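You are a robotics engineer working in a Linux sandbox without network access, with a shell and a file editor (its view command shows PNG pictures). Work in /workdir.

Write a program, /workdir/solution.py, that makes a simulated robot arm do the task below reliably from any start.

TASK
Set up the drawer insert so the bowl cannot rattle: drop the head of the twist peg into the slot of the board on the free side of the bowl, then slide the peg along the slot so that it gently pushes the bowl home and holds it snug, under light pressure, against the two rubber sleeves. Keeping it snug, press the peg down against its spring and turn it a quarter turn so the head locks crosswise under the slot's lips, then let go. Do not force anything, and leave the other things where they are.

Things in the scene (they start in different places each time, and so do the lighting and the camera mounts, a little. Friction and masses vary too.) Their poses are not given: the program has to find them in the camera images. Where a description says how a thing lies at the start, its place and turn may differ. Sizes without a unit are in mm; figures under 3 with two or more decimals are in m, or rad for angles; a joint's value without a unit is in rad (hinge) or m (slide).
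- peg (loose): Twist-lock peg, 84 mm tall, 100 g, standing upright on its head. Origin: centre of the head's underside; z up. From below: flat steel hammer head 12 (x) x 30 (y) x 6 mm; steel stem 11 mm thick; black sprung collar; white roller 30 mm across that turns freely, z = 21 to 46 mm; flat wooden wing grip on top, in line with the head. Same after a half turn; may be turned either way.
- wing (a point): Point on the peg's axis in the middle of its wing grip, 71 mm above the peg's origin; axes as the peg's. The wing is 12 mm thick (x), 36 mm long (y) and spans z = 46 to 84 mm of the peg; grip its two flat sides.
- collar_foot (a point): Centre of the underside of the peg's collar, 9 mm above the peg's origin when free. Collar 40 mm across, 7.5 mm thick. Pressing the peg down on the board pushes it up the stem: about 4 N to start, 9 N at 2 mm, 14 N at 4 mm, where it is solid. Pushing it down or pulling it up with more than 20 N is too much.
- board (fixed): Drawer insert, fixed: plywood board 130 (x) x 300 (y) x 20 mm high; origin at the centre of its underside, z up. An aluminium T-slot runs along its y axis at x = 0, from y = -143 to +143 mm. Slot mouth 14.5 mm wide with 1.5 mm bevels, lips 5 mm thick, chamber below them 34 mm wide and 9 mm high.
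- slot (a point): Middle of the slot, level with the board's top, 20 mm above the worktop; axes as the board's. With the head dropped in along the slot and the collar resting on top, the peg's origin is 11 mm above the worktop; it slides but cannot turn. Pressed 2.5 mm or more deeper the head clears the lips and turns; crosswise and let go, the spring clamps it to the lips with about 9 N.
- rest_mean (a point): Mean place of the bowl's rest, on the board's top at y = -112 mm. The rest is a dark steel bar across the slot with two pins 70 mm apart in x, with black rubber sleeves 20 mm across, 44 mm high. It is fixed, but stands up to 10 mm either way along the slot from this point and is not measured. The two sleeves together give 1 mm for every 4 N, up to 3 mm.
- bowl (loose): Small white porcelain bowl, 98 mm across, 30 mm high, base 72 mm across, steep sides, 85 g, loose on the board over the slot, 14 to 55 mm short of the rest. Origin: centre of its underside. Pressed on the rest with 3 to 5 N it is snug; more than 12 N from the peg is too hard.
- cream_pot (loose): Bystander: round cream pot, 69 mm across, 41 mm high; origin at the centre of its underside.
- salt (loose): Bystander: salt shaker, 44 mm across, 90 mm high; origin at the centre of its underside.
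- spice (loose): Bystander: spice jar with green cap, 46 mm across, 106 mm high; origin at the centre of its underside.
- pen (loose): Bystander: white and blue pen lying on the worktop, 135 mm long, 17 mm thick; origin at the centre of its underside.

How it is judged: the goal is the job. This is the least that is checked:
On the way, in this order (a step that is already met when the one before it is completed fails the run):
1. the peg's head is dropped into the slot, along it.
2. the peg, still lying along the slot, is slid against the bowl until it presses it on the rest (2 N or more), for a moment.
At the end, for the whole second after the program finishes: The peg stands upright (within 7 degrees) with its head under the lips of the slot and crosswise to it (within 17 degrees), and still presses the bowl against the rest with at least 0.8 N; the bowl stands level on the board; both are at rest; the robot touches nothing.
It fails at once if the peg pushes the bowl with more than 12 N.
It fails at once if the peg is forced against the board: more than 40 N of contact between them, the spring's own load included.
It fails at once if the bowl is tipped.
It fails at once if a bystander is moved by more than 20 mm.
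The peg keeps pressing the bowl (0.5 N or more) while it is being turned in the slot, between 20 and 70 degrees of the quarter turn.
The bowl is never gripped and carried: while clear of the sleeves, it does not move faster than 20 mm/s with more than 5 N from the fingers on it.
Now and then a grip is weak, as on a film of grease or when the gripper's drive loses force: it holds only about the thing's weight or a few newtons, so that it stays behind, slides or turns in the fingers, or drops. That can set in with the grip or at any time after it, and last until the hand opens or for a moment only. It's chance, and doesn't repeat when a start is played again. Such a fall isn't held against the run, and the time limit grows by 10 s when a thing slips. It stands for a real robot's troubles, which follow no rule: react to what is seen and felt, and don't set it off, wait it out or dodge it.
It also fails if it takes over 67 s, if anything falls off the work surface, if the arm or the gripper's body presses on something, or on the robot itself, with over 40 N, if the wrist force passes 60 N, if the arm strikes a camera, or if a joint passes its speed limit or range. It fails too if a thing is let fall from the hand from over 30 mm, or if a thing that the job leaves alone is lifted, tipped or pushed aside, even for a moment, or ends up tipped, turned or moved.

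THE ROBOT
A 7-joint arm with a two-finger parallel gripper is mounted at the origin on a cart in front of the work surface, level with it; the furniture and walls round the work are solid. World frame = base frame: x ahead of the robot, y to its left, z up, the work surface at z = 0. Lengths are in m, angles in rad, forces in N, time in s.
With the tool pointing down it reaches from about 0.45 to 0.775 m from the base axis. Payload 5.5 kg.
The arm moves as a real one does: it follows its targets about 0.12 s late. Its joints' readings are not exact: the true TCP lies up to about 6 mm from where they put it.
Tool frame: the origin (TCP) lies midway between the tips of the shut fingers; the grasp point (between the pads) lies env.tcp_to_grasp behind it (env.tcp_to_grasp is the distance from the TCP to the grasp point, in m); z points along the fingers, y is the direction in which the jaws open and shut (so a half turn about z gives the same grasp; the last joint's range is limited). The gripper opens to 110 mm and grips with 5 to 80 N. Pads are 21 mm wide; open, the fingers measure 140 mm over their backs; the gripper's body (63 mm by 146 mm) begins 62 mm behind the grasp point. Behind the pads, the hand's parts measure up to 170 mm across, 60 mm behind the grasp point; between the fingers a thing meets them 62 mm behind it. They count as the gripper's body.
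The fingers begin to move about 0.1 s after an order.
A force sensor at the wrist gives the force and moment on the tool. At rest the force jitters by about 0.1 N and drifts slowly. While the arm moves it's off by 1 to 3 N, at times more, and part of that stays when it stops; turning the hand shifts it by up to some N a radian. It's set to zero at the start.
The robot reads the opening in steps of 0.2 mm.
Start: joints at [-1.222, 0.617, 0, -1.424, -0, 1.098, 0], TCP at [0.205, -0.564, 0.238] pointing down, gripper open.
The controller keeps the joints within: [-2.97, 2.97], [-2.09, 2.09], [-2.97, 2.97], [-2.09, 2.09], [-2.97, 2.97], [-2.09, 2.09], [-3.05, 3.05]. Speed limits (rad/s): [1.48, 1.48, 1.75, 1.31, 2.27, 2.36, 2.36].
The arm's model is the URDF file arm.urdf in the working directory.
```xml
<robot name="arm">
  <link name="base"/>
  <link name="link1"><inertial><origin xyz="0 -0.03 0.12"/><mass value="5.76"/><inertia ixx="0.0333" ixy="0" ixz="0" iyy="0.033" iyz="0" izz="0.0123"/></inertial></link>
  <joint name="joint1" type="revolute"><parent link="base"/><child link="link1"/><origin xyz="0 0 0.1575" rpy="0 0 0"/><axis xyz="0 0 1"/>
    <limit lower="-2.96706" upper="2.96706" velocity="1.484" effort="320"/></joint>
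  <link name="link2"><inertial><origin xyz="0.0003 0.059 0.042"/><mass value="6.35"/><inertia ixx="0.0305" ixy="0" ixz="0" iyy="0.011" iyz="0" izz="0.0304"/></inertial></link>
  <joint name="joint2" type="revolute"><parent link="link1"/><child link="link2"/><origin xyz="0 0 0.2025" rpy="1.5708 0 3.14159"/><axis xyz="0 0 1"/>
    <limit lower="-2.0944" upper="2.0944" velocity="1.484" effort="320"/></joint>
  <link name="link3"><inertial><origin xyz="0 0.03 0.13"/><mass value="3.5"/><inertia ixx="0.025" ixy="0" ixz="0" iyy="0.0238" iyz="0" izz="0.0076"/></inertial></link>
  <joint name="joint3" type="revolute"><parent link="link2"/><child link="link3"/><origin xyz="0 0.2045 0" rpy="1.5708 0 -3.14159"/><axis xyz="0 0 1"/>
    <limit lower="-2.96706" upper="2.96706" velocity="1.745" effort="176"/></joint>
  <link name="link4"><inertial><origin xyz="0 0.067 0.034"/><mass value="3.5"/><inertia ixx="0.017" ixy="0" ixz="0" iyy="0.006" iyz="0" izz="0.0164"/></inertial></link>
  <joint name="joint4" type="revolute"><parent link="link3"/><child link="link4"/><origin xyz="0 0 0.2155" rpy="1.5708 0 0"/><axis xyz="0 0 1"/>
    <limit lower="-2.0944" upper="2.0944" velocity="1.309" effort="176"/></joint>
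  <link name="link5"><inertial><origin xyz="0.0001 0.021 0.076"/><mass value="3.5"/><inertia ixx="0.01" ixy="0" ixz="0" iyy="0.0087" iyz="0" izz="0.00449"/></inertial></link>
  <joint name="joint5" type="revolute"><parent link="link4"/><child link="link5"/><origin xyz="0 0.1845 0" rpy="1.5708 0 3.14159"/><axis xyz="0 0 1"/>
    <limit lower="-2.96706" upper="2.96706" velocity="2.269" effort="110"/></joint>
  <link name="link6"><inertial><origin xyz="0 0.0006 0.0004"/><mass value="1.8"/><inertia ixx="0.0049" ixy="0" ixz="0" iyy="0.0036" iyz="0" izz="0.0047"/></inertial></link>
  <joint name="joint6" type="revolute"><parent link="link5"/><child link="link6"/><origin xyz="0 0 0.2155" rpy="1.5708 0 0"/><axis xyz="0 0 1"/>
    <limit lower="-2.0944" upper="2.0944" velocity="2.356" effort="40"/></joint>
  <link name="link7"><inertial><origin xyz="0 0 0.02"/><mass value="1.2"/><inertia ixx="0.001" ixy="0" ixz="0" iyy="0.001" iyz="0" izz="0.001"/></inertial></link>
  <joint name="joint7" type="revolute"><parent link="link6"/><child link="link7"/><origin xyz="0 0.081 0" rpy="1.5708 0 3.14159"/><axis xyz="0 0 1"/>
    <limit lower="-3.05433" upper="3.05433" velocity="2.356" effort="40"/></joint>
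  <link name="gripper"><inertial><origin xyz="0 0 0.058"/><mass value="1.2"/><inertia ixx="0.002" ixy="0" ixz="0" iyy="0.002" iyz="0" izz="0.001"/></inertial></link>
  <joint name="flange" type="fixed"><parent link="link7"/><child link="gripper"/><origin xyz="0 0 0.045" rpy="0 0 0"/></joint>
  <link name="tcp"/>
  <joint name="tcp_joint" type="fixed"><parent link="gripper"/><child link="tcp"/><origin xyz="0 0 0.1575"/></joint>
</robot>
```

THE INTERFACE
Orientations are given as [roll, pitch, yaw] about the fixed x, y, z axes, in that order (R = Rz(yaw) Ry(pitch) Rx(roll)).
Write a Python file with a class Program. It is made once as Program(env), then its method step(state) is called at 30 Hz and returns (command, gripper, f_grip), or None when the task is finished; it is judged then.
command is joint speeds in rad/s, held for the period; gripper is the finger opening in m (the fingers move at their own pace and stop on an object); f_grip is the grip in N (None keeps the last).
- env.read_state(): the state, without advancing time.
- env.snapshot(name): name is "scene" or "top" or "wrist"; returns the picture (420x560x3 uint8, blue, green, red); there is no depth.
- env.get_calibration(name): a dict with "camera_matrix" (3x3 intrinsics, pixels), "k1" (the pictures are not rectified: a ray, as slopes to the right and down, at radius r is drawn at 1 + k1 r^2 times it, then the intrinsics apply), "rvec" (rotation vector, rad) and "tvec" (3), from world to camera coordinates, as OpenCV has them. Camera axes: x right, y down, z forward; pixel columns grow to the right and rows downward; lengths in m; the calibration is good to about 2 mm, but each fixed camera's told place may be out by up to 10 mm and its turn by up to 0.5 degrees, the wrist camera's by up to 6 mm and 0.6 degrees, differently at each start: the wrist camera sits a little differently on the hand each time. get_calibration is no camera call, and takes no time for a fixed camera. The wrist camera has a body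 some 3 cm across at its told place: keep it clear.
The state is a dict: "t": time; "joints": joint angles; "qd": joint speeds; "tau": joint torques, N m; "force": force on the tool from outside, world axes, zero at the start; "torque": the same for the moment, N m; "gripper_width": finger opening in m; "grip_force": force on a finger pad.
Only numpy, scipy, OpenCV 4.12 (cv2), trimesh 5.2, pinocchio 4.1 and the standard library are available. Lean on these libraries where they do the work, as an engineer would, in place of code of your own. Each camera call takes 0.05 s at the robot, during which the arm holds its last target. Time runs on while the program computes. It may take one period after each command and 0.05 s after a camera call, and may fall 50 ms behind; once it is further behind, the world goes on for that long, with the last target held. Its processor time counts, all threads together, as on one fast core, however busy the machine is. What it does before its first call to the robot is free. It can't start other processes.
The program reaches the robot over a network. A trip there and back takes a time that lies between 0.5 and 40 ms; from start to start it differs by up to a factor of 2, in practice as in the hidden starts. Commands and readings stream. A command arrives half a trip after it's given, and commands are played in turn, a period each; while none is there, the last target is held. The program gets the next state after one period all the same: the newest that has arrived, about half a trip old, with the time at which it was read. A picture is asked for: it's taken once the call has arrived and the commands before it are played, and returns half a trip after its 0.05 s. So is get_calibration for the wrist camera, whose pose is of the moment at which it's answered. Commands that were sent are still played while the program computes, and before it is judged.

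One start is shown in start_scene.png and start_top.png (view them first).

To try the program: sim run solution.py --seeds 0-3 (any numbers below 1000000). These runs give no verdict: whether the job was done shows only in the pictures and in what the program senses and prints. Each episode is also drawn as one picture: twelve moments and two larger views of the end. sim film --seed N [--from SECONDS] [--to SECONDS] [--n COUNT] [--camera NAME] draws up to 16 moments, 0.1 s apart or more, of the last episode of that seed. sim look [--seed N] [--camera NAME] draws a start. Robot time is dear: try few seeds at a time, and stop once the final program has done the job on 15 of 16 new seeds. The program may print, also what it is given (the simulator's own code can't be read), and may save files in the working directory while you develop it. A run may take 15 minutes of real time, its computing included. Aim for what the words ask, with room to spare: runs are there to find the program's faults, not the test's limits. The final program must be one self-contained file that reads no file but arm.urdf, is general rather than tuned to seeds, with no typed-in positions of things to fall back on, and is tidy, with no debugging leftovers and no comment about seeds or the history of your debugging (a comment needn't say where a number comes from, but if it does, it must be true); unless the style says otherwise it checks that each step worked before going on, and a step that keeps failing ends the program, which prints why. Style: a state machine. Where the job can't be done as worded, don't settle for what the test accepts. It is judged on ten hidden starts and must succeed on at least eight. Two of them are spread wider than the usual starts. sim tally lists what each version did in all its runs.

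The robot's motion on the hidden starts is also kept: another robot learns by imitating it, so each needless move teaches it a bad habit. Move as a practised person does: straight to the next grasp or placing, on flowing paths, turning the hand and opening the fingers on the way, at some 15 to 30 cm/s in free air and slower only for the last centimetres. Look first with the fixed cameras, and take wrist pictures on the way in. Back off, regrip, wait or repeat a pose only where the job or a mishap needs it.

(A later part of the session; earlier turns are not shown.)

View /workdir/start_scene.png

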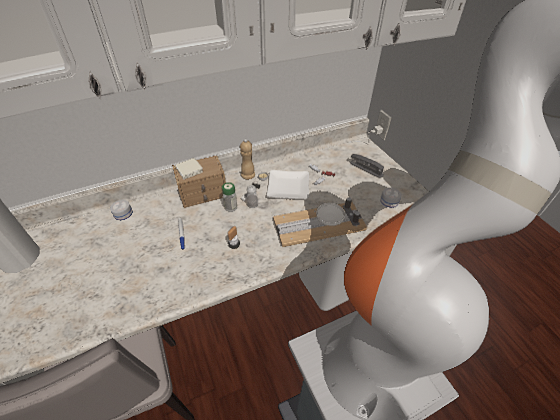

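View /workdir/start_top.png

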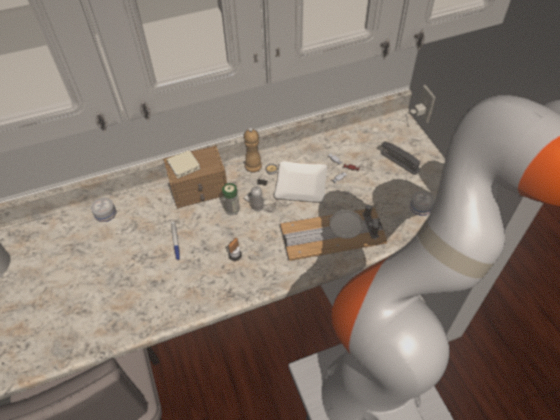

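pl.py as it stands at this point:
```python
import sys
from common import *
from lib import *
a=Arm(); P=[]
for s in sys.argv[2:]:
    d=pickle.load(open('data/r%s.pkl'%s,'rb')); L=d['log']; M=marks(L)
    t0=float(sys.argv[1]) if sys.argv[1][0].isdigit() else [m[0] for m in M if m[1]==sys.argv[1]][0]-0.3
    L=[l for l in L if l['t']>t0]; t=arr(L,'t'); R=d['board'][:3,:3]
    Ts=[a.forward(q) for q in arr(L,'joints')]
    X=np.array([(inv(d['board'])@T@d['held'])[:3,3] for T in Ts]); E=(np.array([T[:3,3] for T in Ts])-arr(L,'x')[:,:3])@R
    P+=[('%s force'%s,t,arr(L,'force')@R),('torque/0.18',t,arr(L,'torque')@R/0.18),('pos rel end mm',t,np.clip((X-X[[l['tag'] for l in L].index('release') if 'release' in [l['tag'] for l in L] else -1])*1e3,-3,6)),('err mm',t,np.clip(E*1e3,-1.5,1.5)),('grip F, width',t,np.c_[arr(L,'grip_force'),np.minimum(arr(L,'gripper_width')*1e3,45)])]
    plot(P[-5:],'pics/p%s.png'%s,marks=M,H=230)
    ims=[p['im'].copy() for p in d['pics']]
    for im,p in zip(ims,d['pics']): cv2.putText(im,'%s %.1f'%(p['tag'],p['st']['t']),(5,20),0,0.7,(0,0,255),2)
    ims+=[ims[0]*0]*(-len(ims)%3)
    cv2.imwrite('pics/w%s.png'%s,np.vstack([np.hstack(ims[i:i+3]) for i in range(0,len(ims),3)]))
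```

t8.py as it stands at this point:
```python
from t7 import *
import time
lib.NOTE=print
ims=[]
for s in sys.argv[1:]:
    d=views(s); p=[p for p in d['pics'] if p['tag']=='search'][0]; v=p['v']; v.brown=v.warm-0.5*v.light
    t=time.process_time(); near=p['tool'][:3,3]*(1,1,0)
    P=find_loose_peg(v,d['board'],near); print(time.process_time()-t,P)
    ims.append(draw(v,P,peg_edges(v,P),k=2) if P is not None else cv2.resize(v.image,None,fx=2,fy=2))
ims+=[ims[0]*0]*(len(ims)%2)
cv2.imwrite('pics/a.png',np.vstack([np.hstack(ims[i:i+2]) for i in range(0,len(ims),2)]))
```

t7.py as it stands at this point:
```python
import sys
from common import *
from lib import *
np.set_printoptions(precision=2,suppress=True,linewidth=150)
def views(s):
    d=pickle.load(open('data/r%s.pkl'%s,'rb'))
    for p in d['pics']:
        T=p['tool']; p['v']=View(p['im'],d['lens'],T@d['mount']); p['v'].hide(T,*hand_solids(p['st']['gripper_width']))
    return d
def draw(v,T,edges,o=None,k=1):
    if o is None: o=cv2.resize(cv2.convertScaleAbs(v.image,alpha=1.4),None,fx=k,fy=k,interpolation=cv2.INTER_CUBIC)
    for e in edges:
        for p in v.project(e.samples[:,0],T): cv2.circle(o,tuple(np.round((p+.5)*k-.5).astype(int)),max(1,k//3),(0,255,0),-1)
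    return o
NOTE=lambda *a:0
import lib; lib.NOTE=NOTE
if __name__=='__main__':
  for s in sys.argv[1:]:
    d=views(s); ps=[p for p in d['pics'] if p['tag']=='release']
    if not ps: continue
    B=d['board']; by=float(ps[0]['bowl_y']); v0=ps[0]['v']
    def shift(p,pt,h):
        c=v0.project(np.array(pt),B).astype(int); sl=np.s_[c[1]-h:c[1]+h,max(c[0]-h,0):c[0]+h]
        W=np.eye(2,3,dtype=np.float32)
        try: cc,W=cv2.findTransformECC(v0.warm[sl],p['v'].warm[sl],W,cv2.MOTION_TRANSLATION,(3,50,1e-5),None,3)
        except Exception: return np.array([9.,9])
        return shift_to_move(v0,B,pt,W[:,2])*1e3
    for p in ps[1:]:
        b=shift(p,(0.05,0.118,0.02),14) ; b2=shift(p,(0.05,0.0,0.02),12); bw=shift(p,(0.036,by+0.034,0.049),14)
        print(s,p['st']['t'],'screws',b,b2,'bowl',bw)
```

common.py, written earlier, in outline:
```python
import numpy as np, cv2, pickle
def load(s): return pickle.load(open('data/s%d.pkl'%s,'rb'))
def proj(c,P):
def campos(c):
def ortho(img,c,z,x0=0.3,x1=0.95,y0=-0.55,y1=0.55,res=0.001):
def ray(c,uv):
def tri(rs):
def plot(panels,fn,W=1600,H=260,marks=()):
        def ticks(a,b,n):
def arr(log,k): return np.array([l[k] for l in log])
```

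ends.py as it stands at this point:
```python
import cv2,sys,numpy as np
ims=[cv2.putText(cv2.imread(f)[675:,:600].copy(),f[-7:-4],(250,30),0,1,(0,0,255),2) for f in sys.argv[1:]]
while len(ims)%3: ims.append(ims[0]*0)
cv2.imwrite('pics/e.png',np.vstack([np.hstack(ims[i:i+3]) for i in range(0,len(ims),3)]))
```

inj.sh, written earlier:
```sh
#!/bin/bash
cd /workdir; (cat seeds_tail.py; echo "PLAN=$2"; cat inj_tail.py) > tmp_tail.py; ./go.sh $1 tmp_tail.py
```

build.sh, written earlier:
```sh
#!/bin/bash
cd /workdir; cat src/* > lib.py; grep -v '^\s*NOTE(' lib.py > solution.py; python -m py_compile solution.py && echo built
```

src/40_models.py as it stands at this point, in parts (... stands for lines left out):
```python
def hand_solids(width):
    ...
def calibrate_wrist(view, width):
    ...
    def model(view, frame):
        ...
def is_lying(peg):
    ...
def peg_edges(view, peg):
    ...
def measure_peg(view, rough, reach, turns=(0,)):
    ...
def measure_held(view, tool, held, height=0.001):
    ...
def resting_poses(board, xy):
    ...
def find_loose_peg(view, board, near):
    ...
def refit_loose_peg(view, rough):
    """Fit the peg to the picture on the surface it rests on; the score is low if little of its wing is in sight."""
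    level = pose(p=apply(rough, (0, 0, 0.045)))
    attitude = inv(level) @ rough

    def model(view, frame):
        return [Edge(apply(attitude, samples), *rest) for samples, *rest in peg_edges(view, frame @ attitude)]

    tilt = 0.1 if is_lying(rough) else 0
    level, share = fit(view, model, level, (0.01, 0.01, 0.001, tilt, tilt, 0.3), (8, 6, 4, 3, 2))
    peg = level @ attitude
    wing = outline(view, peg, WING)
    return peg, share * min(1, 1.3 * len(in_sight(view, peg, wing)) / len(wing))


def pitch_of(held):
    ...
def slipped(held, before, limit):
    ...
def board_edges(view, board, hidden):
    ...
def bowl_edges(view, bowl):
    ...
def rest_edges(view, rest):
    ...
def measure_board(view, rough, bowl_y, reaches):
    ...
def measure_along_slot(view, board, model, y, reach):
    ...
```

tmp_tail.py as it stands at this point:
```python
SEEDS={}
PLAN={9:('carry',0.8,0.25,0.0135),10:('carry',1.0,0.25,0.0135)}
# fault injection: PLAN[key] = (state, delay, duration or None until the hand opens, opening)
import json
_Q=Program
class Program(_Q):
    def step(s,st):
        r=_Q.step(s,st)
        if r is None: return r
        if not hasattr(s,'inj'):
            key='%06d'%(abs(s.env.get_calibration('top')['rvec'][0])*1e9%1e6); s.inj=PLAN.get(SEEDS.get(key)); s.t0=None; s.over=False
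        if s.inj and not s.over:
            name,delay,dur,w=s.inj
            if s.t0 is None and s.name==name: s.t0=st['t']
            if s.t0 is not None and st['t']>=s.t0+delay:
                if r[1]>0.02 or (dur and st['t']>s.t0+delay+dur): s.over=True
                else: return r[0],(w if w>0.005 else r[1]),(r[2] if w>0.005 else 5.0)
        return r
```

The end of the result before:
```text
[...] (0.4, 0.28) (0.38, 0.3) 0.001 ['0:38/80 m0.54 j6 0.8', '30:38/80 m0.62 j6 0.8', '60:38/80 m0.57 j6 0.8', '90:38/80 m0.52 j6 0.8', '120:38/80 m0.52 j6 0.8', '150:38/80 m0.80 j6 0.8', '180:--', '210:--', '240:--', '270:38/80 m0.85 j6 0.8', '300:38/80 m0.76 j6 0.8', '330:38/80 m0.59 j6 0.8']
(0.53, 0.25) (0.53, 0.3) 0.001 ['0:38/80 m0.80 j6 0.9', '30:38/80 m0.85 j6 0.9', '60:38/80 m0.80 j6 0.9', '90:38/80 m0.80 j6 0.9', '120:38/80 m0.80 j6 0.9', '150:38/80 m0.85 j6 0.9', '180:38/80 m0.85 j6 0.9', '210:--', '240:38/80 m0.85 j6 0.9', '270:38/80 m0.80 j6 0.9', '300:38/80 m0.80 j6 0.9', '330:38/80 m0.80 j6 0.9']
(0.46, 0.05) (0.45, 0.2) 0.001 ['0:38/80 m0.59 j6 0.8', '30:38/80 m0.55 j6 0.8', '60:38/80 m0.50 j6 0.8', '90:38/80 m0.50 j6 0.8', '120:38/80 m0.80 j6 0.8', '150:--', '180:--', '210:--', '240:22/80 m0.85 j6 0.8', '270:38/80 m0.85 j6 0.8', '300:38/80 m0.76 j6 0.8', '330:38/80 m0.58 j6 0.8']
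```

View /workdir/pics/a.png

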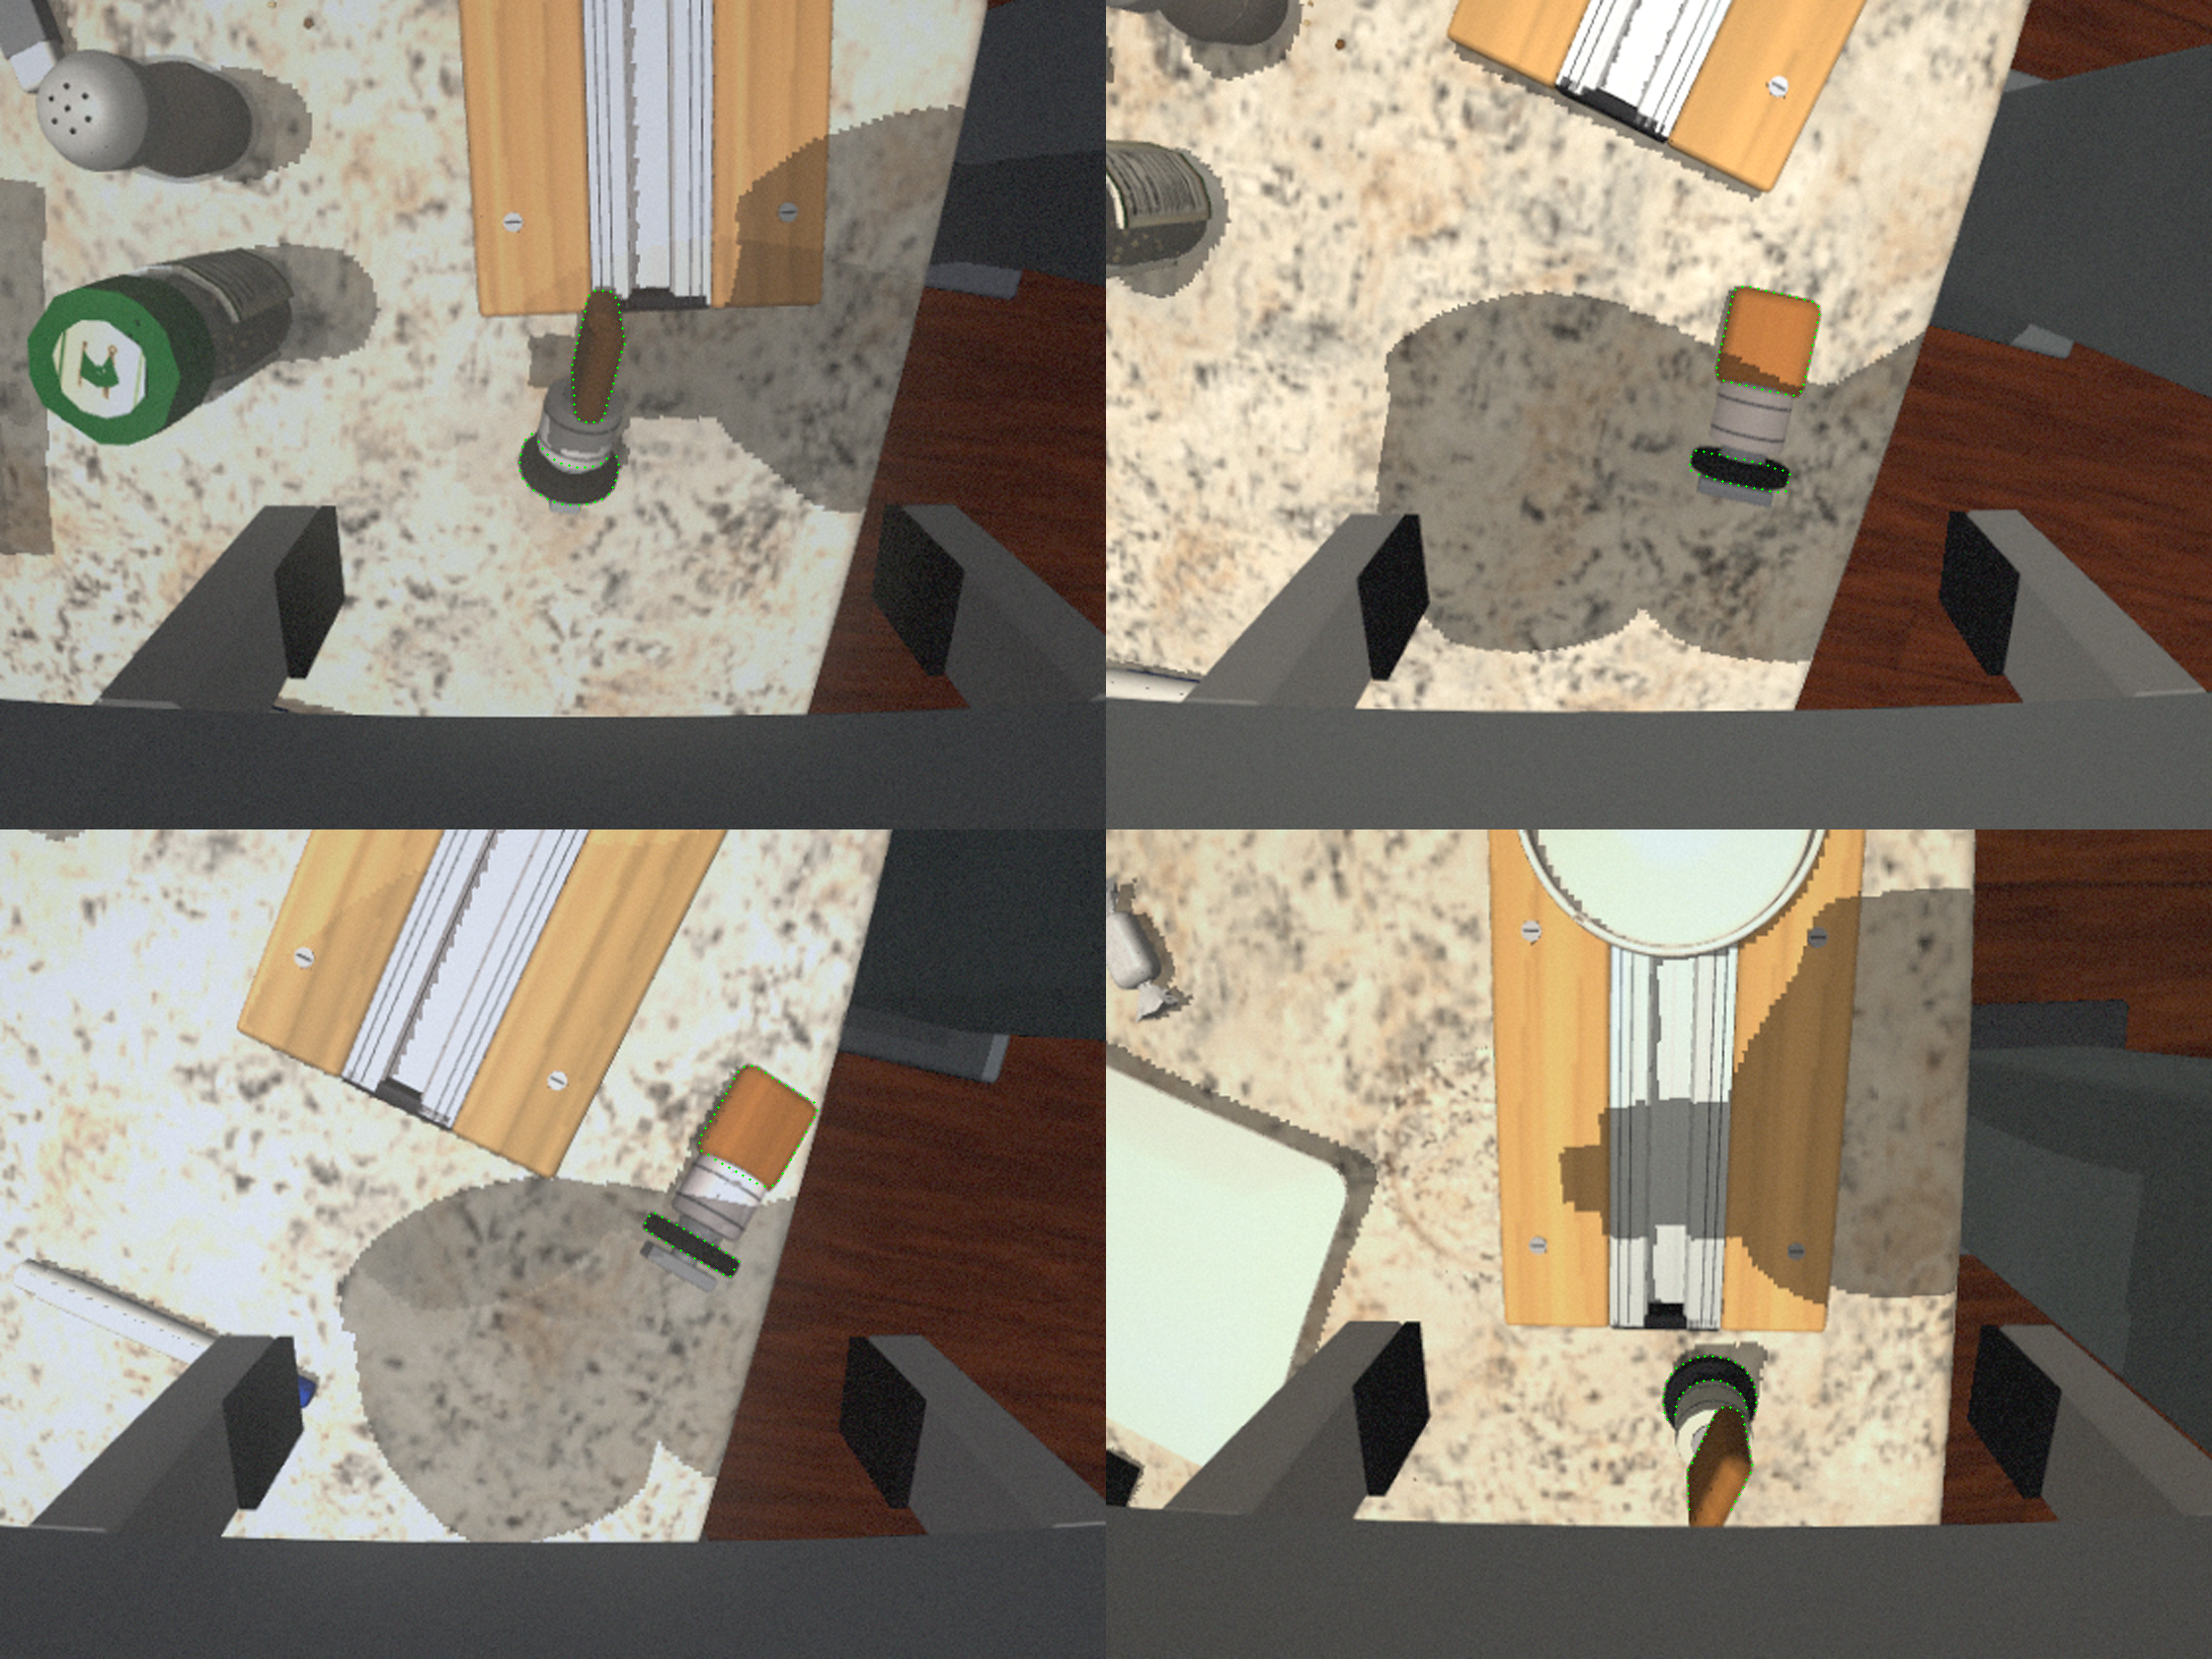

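```bash
cd /workdir && python - <<'E'
def sub(f,a,b):
    s=open(f).read(); assert s.count(a)==1,(f,a,s.count(a)); open(f,'w').write(s.replace(a,b))
sub('src/40_models.py','''    tilt = 0.1 if is_lying(rough) else 0
''','''    tilt = 0.1 if is_lying(rough) and rough[2, 2] > 0 else 0  # only a propped peg's tilt is open
''')
E
./build.sh; ./inj.sh 9-10 "{9:('carry',0.8,0.25,0.0135),10:('carry',1.0,0.25,0.0135)}" | grep -v "along\|held"; python pl.py carry 9 10
```

```text
built
seed 9: ran (34.44 s, 0.54 s of it while the program computed)
  peaks : {'wrist_N': 12.5, 'joint_speed': 0.84}
    0.00 -> reach
    2.95 flyover 0.5729 -0.0306 -0.104 coarse yaw -0.0524
    4.38 peg 0.9091 [ 0.4872  0.3701 -0.0061] -0.0769
    4.38 -> grasp
    5.03 peg 0.8938 [ 0.4871  0.3692 -0.0054] -0.0763
    5.72 -> carry
    7.0 s, carry: the peg has slipped out of the hand; going on with search.
    6.95 -> search
    8.62   loose [447 333] 0.4378
    8.62   loose [303 177] 0.8649
    8.62 -> pick_up
    12.27 -> stand_up
    19.63 peg 0.9694 [ 0.4893  0.3788 -0.0062] -0.2003
    19.63 -> grasp
    20.29 peg 0.9912 [ 0.4892  0.3789 -0.005 ] -0.2099
    20.98 -> carry
    22.81 slot 0.8022 [ 0.4833 -0.0074 -0.0055] -0.0311
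    22.81 -> aim
    23.19 -> insert
    24.43 seated [-0.0474 47.8427 12.4106]
    24.46 -> push
    28.61 snug [-0.1887  5.6194 12.1117] -1.857 [0.3846 3.8009 0.3032 0.0056]
    28.61 -> press
    29.59 pressed [-0.1273  5.58    7.9789] [-2.3039  4.1928 12.8174 -0.0025]
    29.59 -> turn
    31.56 turned [0.0513 5.9879 7.899 ] [-0.7737  4.2921 12.7516 -0.0228]
    31.56 -> release
    33.09 final 0.6931 [-0.1197  6.6908  9.1591] 90.1821 0.703
    Done: the peg is locked with the bowl snug.
    name 285303
seed 10: ran (10.45 s, 0.33 s of it while the program computed)
  peaks : {'wrist_N': 4.12, 'joint_speed': 0.49}
    0.00 -> reach
    2.58 flyover 0.603 -0.0205 -0.1185 coarse yaw 1.5708
    4.51 peg 1.0 [ 0.4085  0.4036 -0.0058] 1.4966
    4.51 -> grasp
    5.16 peg 0.9083 [ 0.4088  0.4033 -0.005 ] 1.5076
    5.84 -> carry
    7.3 s, carry: the peg has slipped out of the hand; going on with search.
    7.28 -> search
    8.94   loose [372 202] 0.7714
    Gave up in pick_up: the peg has fallen over, and lies where the hand can't pick it up.
    8.94 -> pick_up
    name 039135
2 run
film_101_9.png film_101_10.png
```

```bash
cd /workdir && python t8.py 10; python - <<'E'
from t7 import *
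np.set_printoptions(precision=4,suppress=True)
d=views('10'); p=[p for p in d['pics'] if p['tag']=='search'][0]; v=p['v']; v.brown=v.warm-0.5*v.light
lib.NOTE=lambda *a:None
P=find_loose_peg(v,d['board'],p['tool'][:3,3]*(1,1,0)); wing=apply(P,(0,0,.062)); print(P,wing,np.degrees(bearing(P[:2,2])),np.degrees(bearing(wing)),norm(wing[:2]),apply(inv(d['board']),wing))
E
```

View /workdir/pics/a.png

```text
  loose (372, 202) 0.7714285714285715
0.13345922999999993 [[-0.09 -0.84 -0.53  0.41]
 [-0.15  0.54 -0.83  0.2 ]
 [ 0.98  0.   -0.17  0.02]
 [ 0.    0.    0.    1.  ]]
[[-0.0933 -0.8434 -0.5291  0.4109]
 [-0.1465  0.5372 -0.8306  0.1951]
 [ 0.9848  0.     -0.1736  0.0171]
 [ 0.      0.      0.      1.    ]] [0.3781 0.1436 0.0063] -122.49576287811962 20.793877173044418 0.40441721443627743 [-0.1314  0.2082  0.0116]
```

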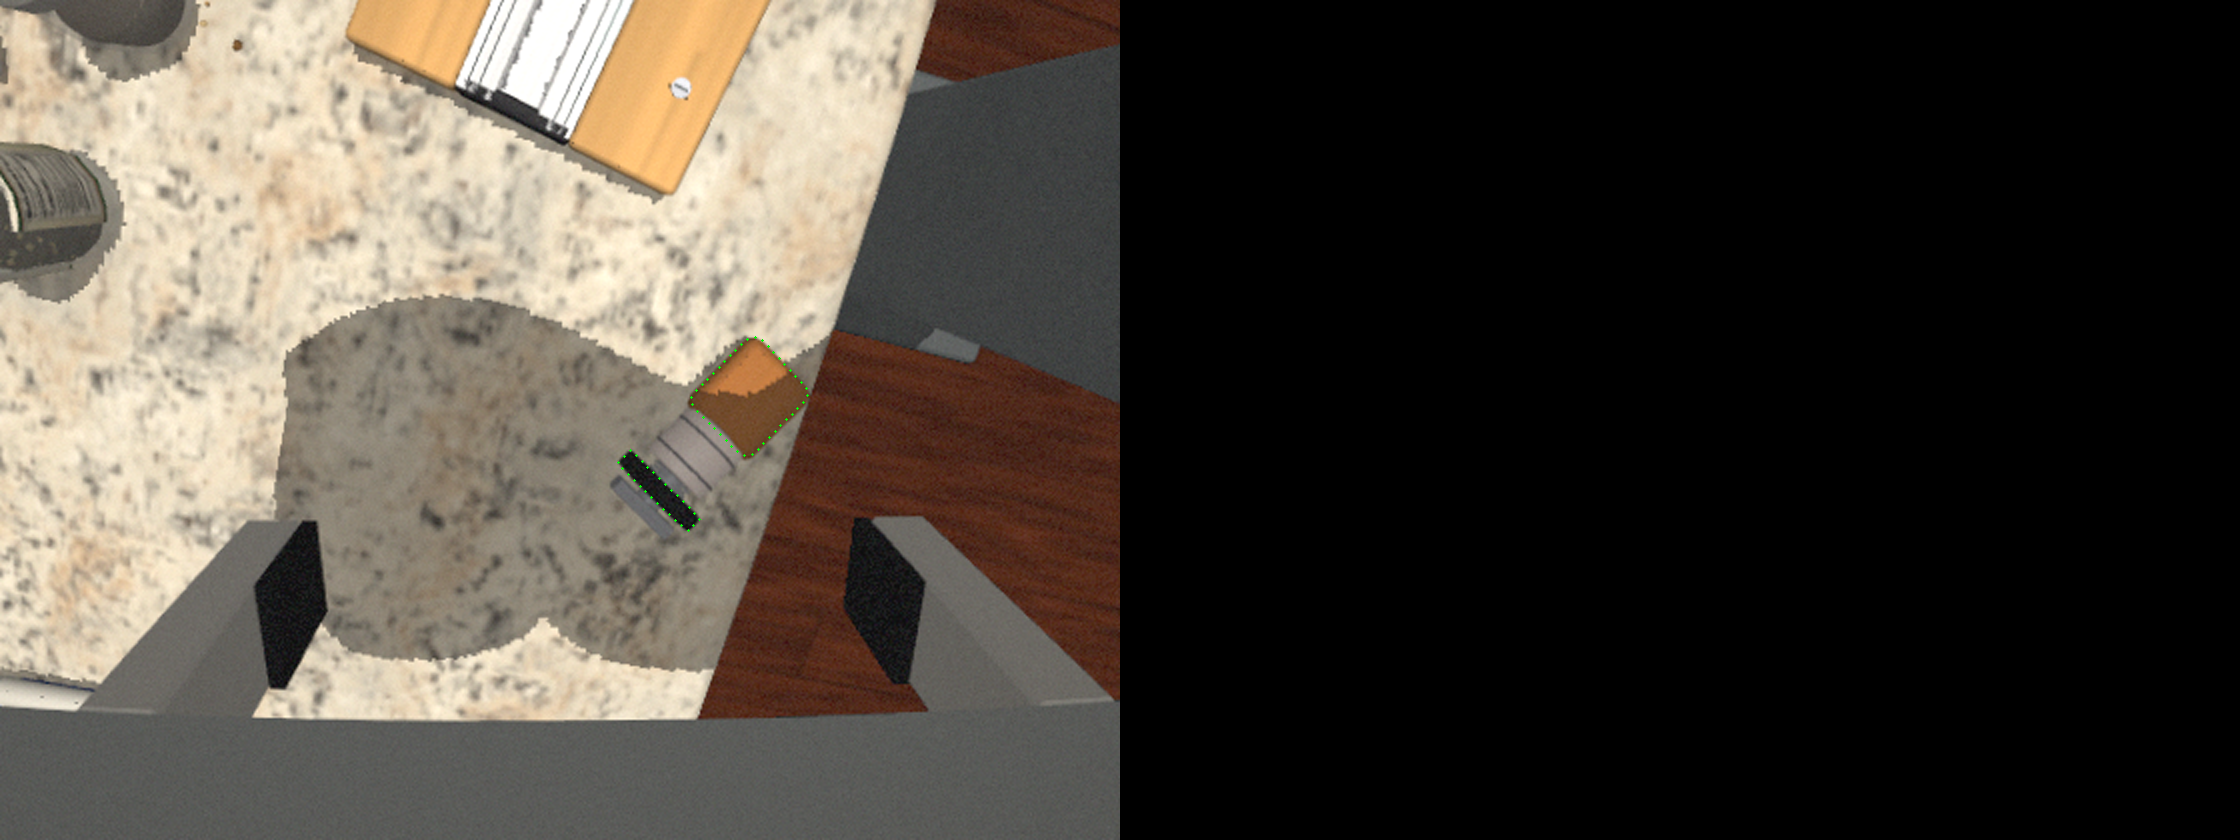

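```bash
cd /workdir && python - <<'E'
from common import *
d=pickle.load(open('data/r9.pkl','rb')); L=[l for l in d['log'] if l['tag']=='stand_up']
print('max yaw',np.degrees(max(l['x'][3] for l in L)),'min j6',min(l['joints'][5] for l in L))
E
./build.sh; awk 'length>120{print FILENAME": "FNR": "length}' solution.py; grep -n "reaches(" solution.py; sim run solution.py --seeds 300-305
```

```text
max yaw 85.90373827518295 min j6 0.6457418570367979
built
seed 300: ran (18.69 s, 0.14 s of it while the program computed)
  peaks (forces smoothed over 0.04 s; joint_speed as a share of its limit): {'wrist_N': 12.63, 'joint_speed': 0.68}
  printed:
    Done: the peg is locked with the bowl snug.
seed 301: ran (21.35 s, 0.14 s of it while the program computed)
  peaks (forces smoothed over 0.04 s; joint_speed as a share of its limit): {'wrist_N': 12.13, 'joint_speed': 0.68}
  printed:
    Done: the peg is locked with the bowl snug.
seed 302: ran (23.02 s, 0.14 s of it while the program computed)
  peaks (forces smoothed over 0.04 s; joint_speed as a share of its limit): {'wrist_N': 12.98, 'joint_speed': 0.68}
  printed:
    Done: the peg is locked with the bowl snug.
seed 303: ran (19.59 s, 0.14 s of it while the program computed)
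  peaks (forces smoothed over 0.04 s; joint_speed as a share of its limit): {'wrist_N': 12.63, 'joint_speed': 0.67}
  printed:
    Done: the peg is locked with the bowl snug.
seed 304: ran (17.95 s, 0.13 s of it while the program computed)
  peaks (forces smoothed over 0.04 s; joint_speed as a share of its limit): {'wrist_N': 12.26, 'joint_speed': 0.68}
  printed:
    Done: the peg is locked with the bowl snug.
seed 305: ran (20.12 s, 0.14 s of it while the program computed)
  peaks (forces smoothed over 0.04 s; joint_speed as a share of its limit): {'wrist_N': 12.07, 'joint_speed': 0.67}
  printed:
    Done: the peg is locked with the bowl snug.
seed 300 drawn, picture: /workdir/pics/film_107_300.png
seed 301 drawn, picture: /workdir/pics/film_107_301.png
seed 302 drawn, picture: /workdir/pics/film_107_302.png
seed 303 drawn, picture: /workdir/pics/film_107_303.png
seed 304 drawn, picture: /workdir/pics/film_107_304.png
seed 305 drawn, picture: /workdir/pics/film_107_305.png
6 run
```

```bash
cd /workdir && sim run solution.py --seeds 306-310 | grep -v drawn; sim run solution.py --seeds 311-315 | grep -v drawn; python ends.py $(for s in $(seq 300 308); do ls pics/film_*_$s.png; done); cp pics/e.png pics/e1.png; python ends.py $(for s in $(seq 309 315); do ls pics/film_*_$s.png; done)
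```

View /workdir/pics/e1.png

View /workdir/pics/e.png

```text
seed 306: ran (20.32 s, 0.14 s of it while the program computed)
  peaks (forces smoothed over 0.04 s; joint_speed as a share of its limit): {'wrist_N': 13.16, 'joint_speed': 0.68}
  printed:
    Done: the peg is locked with the bowl snug.
seed 307: ran (10.2 s, 0.13 s of it while the program computed)
  peaks (forces smoothed over 0.04 s; joint_speed as a share of its limit): {'wrist_N': 4.15, 'joint_speed': 0.49}
  printed:
    7.5 s, aim: the slot and the bowl are not made out; going on with aim.
    7.8 s, aim: the slot and the bowl are not made out; going on with aim.
    8.2 s, aim: the slot and the bowl are not made out; going on with aim.
    8.6 s, aim: the slot and the bowl are not made out; going on with aim.
    8.9 s, aim: the slot and the bowl are not made out; going on with aim.
    Gave up in aim: it keeps going wrong (the slot and the bowl are not made out).
seed 308: ran (20.32 s, 0.14 s of it while the program computed)
  peaks (forces smoothed over 0.04 s; joint_speed as a share of its limit): {'wrist_N': 12.58, 'joint_speed': 0.68}
  printed:
    Done: the peg is locked with the bowl snug.
seed 309: ran (32.82 s, 0.61 s of it while the program computed)
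  peaks (forces smoothed over 0.04 s; joint_speed as a share of its limit): {'wrist_N': 13.07, 'joint_speed': 0.68}
  printed:
    16.0 s, push: the peg does not get the bowl snug; going on with regrip.
    17.4 s, resume: the peg sits badly in the fingers; going on with regrip.
    22.9 s, push: the peg does not get the bowl snug; going on with regrip.
    Done: the peg is locked with the bowl snug.
seed 310: ran (19.98 s, 0.14 s of it while the program computed)
  peaks (forces smoothed over 0.04 s; joint_speed as a share of its limit): {'wrist_N': 12.62, 'joint_speed': 0.68}
  printed:
    Done: the peg is locked with the bowl snug.
5 run
seed 311: ran (18.17 s, 0.13 s of it while the program computed)
  peaks (forces smoothed over 0.04 s; joint_speed as a share of its limit): {'wrist_N': 12.3, 'joint_speed': 0.68}
  printed:
    Done: the peg is locked with the bowl snug.
seed 312: ran (21.17 s, 0.13 s of it while the program computed)
  peaks (forces smoothed over 0.04 s; joint_speed as a share of its limit): {'wrist_N': 12.59, 'joint_speed': 0.68}
  printed:
    Done: the peg is locked with the bowl snug.
seed 313: ran (20.42 s, 0.14 s of it while the program computed)
  peaks (forces smoothed over 0.04 s; joint_speed as a share of its limit): {'wrist_N': 12.45, 'joint_speed': 0.68}
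  printed:
    Done: the peg is locked with the bowl snug.
seed 314: ran (20.59 s, 0.14 s of it while the program computed)
  peaks (forces smoothed over 0.04 s; joint_speed as a share of its limit): {'wrist_N': 12.38, 'joint_speed': 0.68}
  printed:
    Done: the peg is locked with the bowl snug.
seed 315: ran (18.35 s, 0.13 s of it while the program computed)
  peaks (forces smoothed over 0.04 s; joint_speed as a share of its limit): {'wrist_N': 12.96, 'joint_speed': 0.68}
  printed:
    Done: the peg is locked with the bowl snug.
5 run
```

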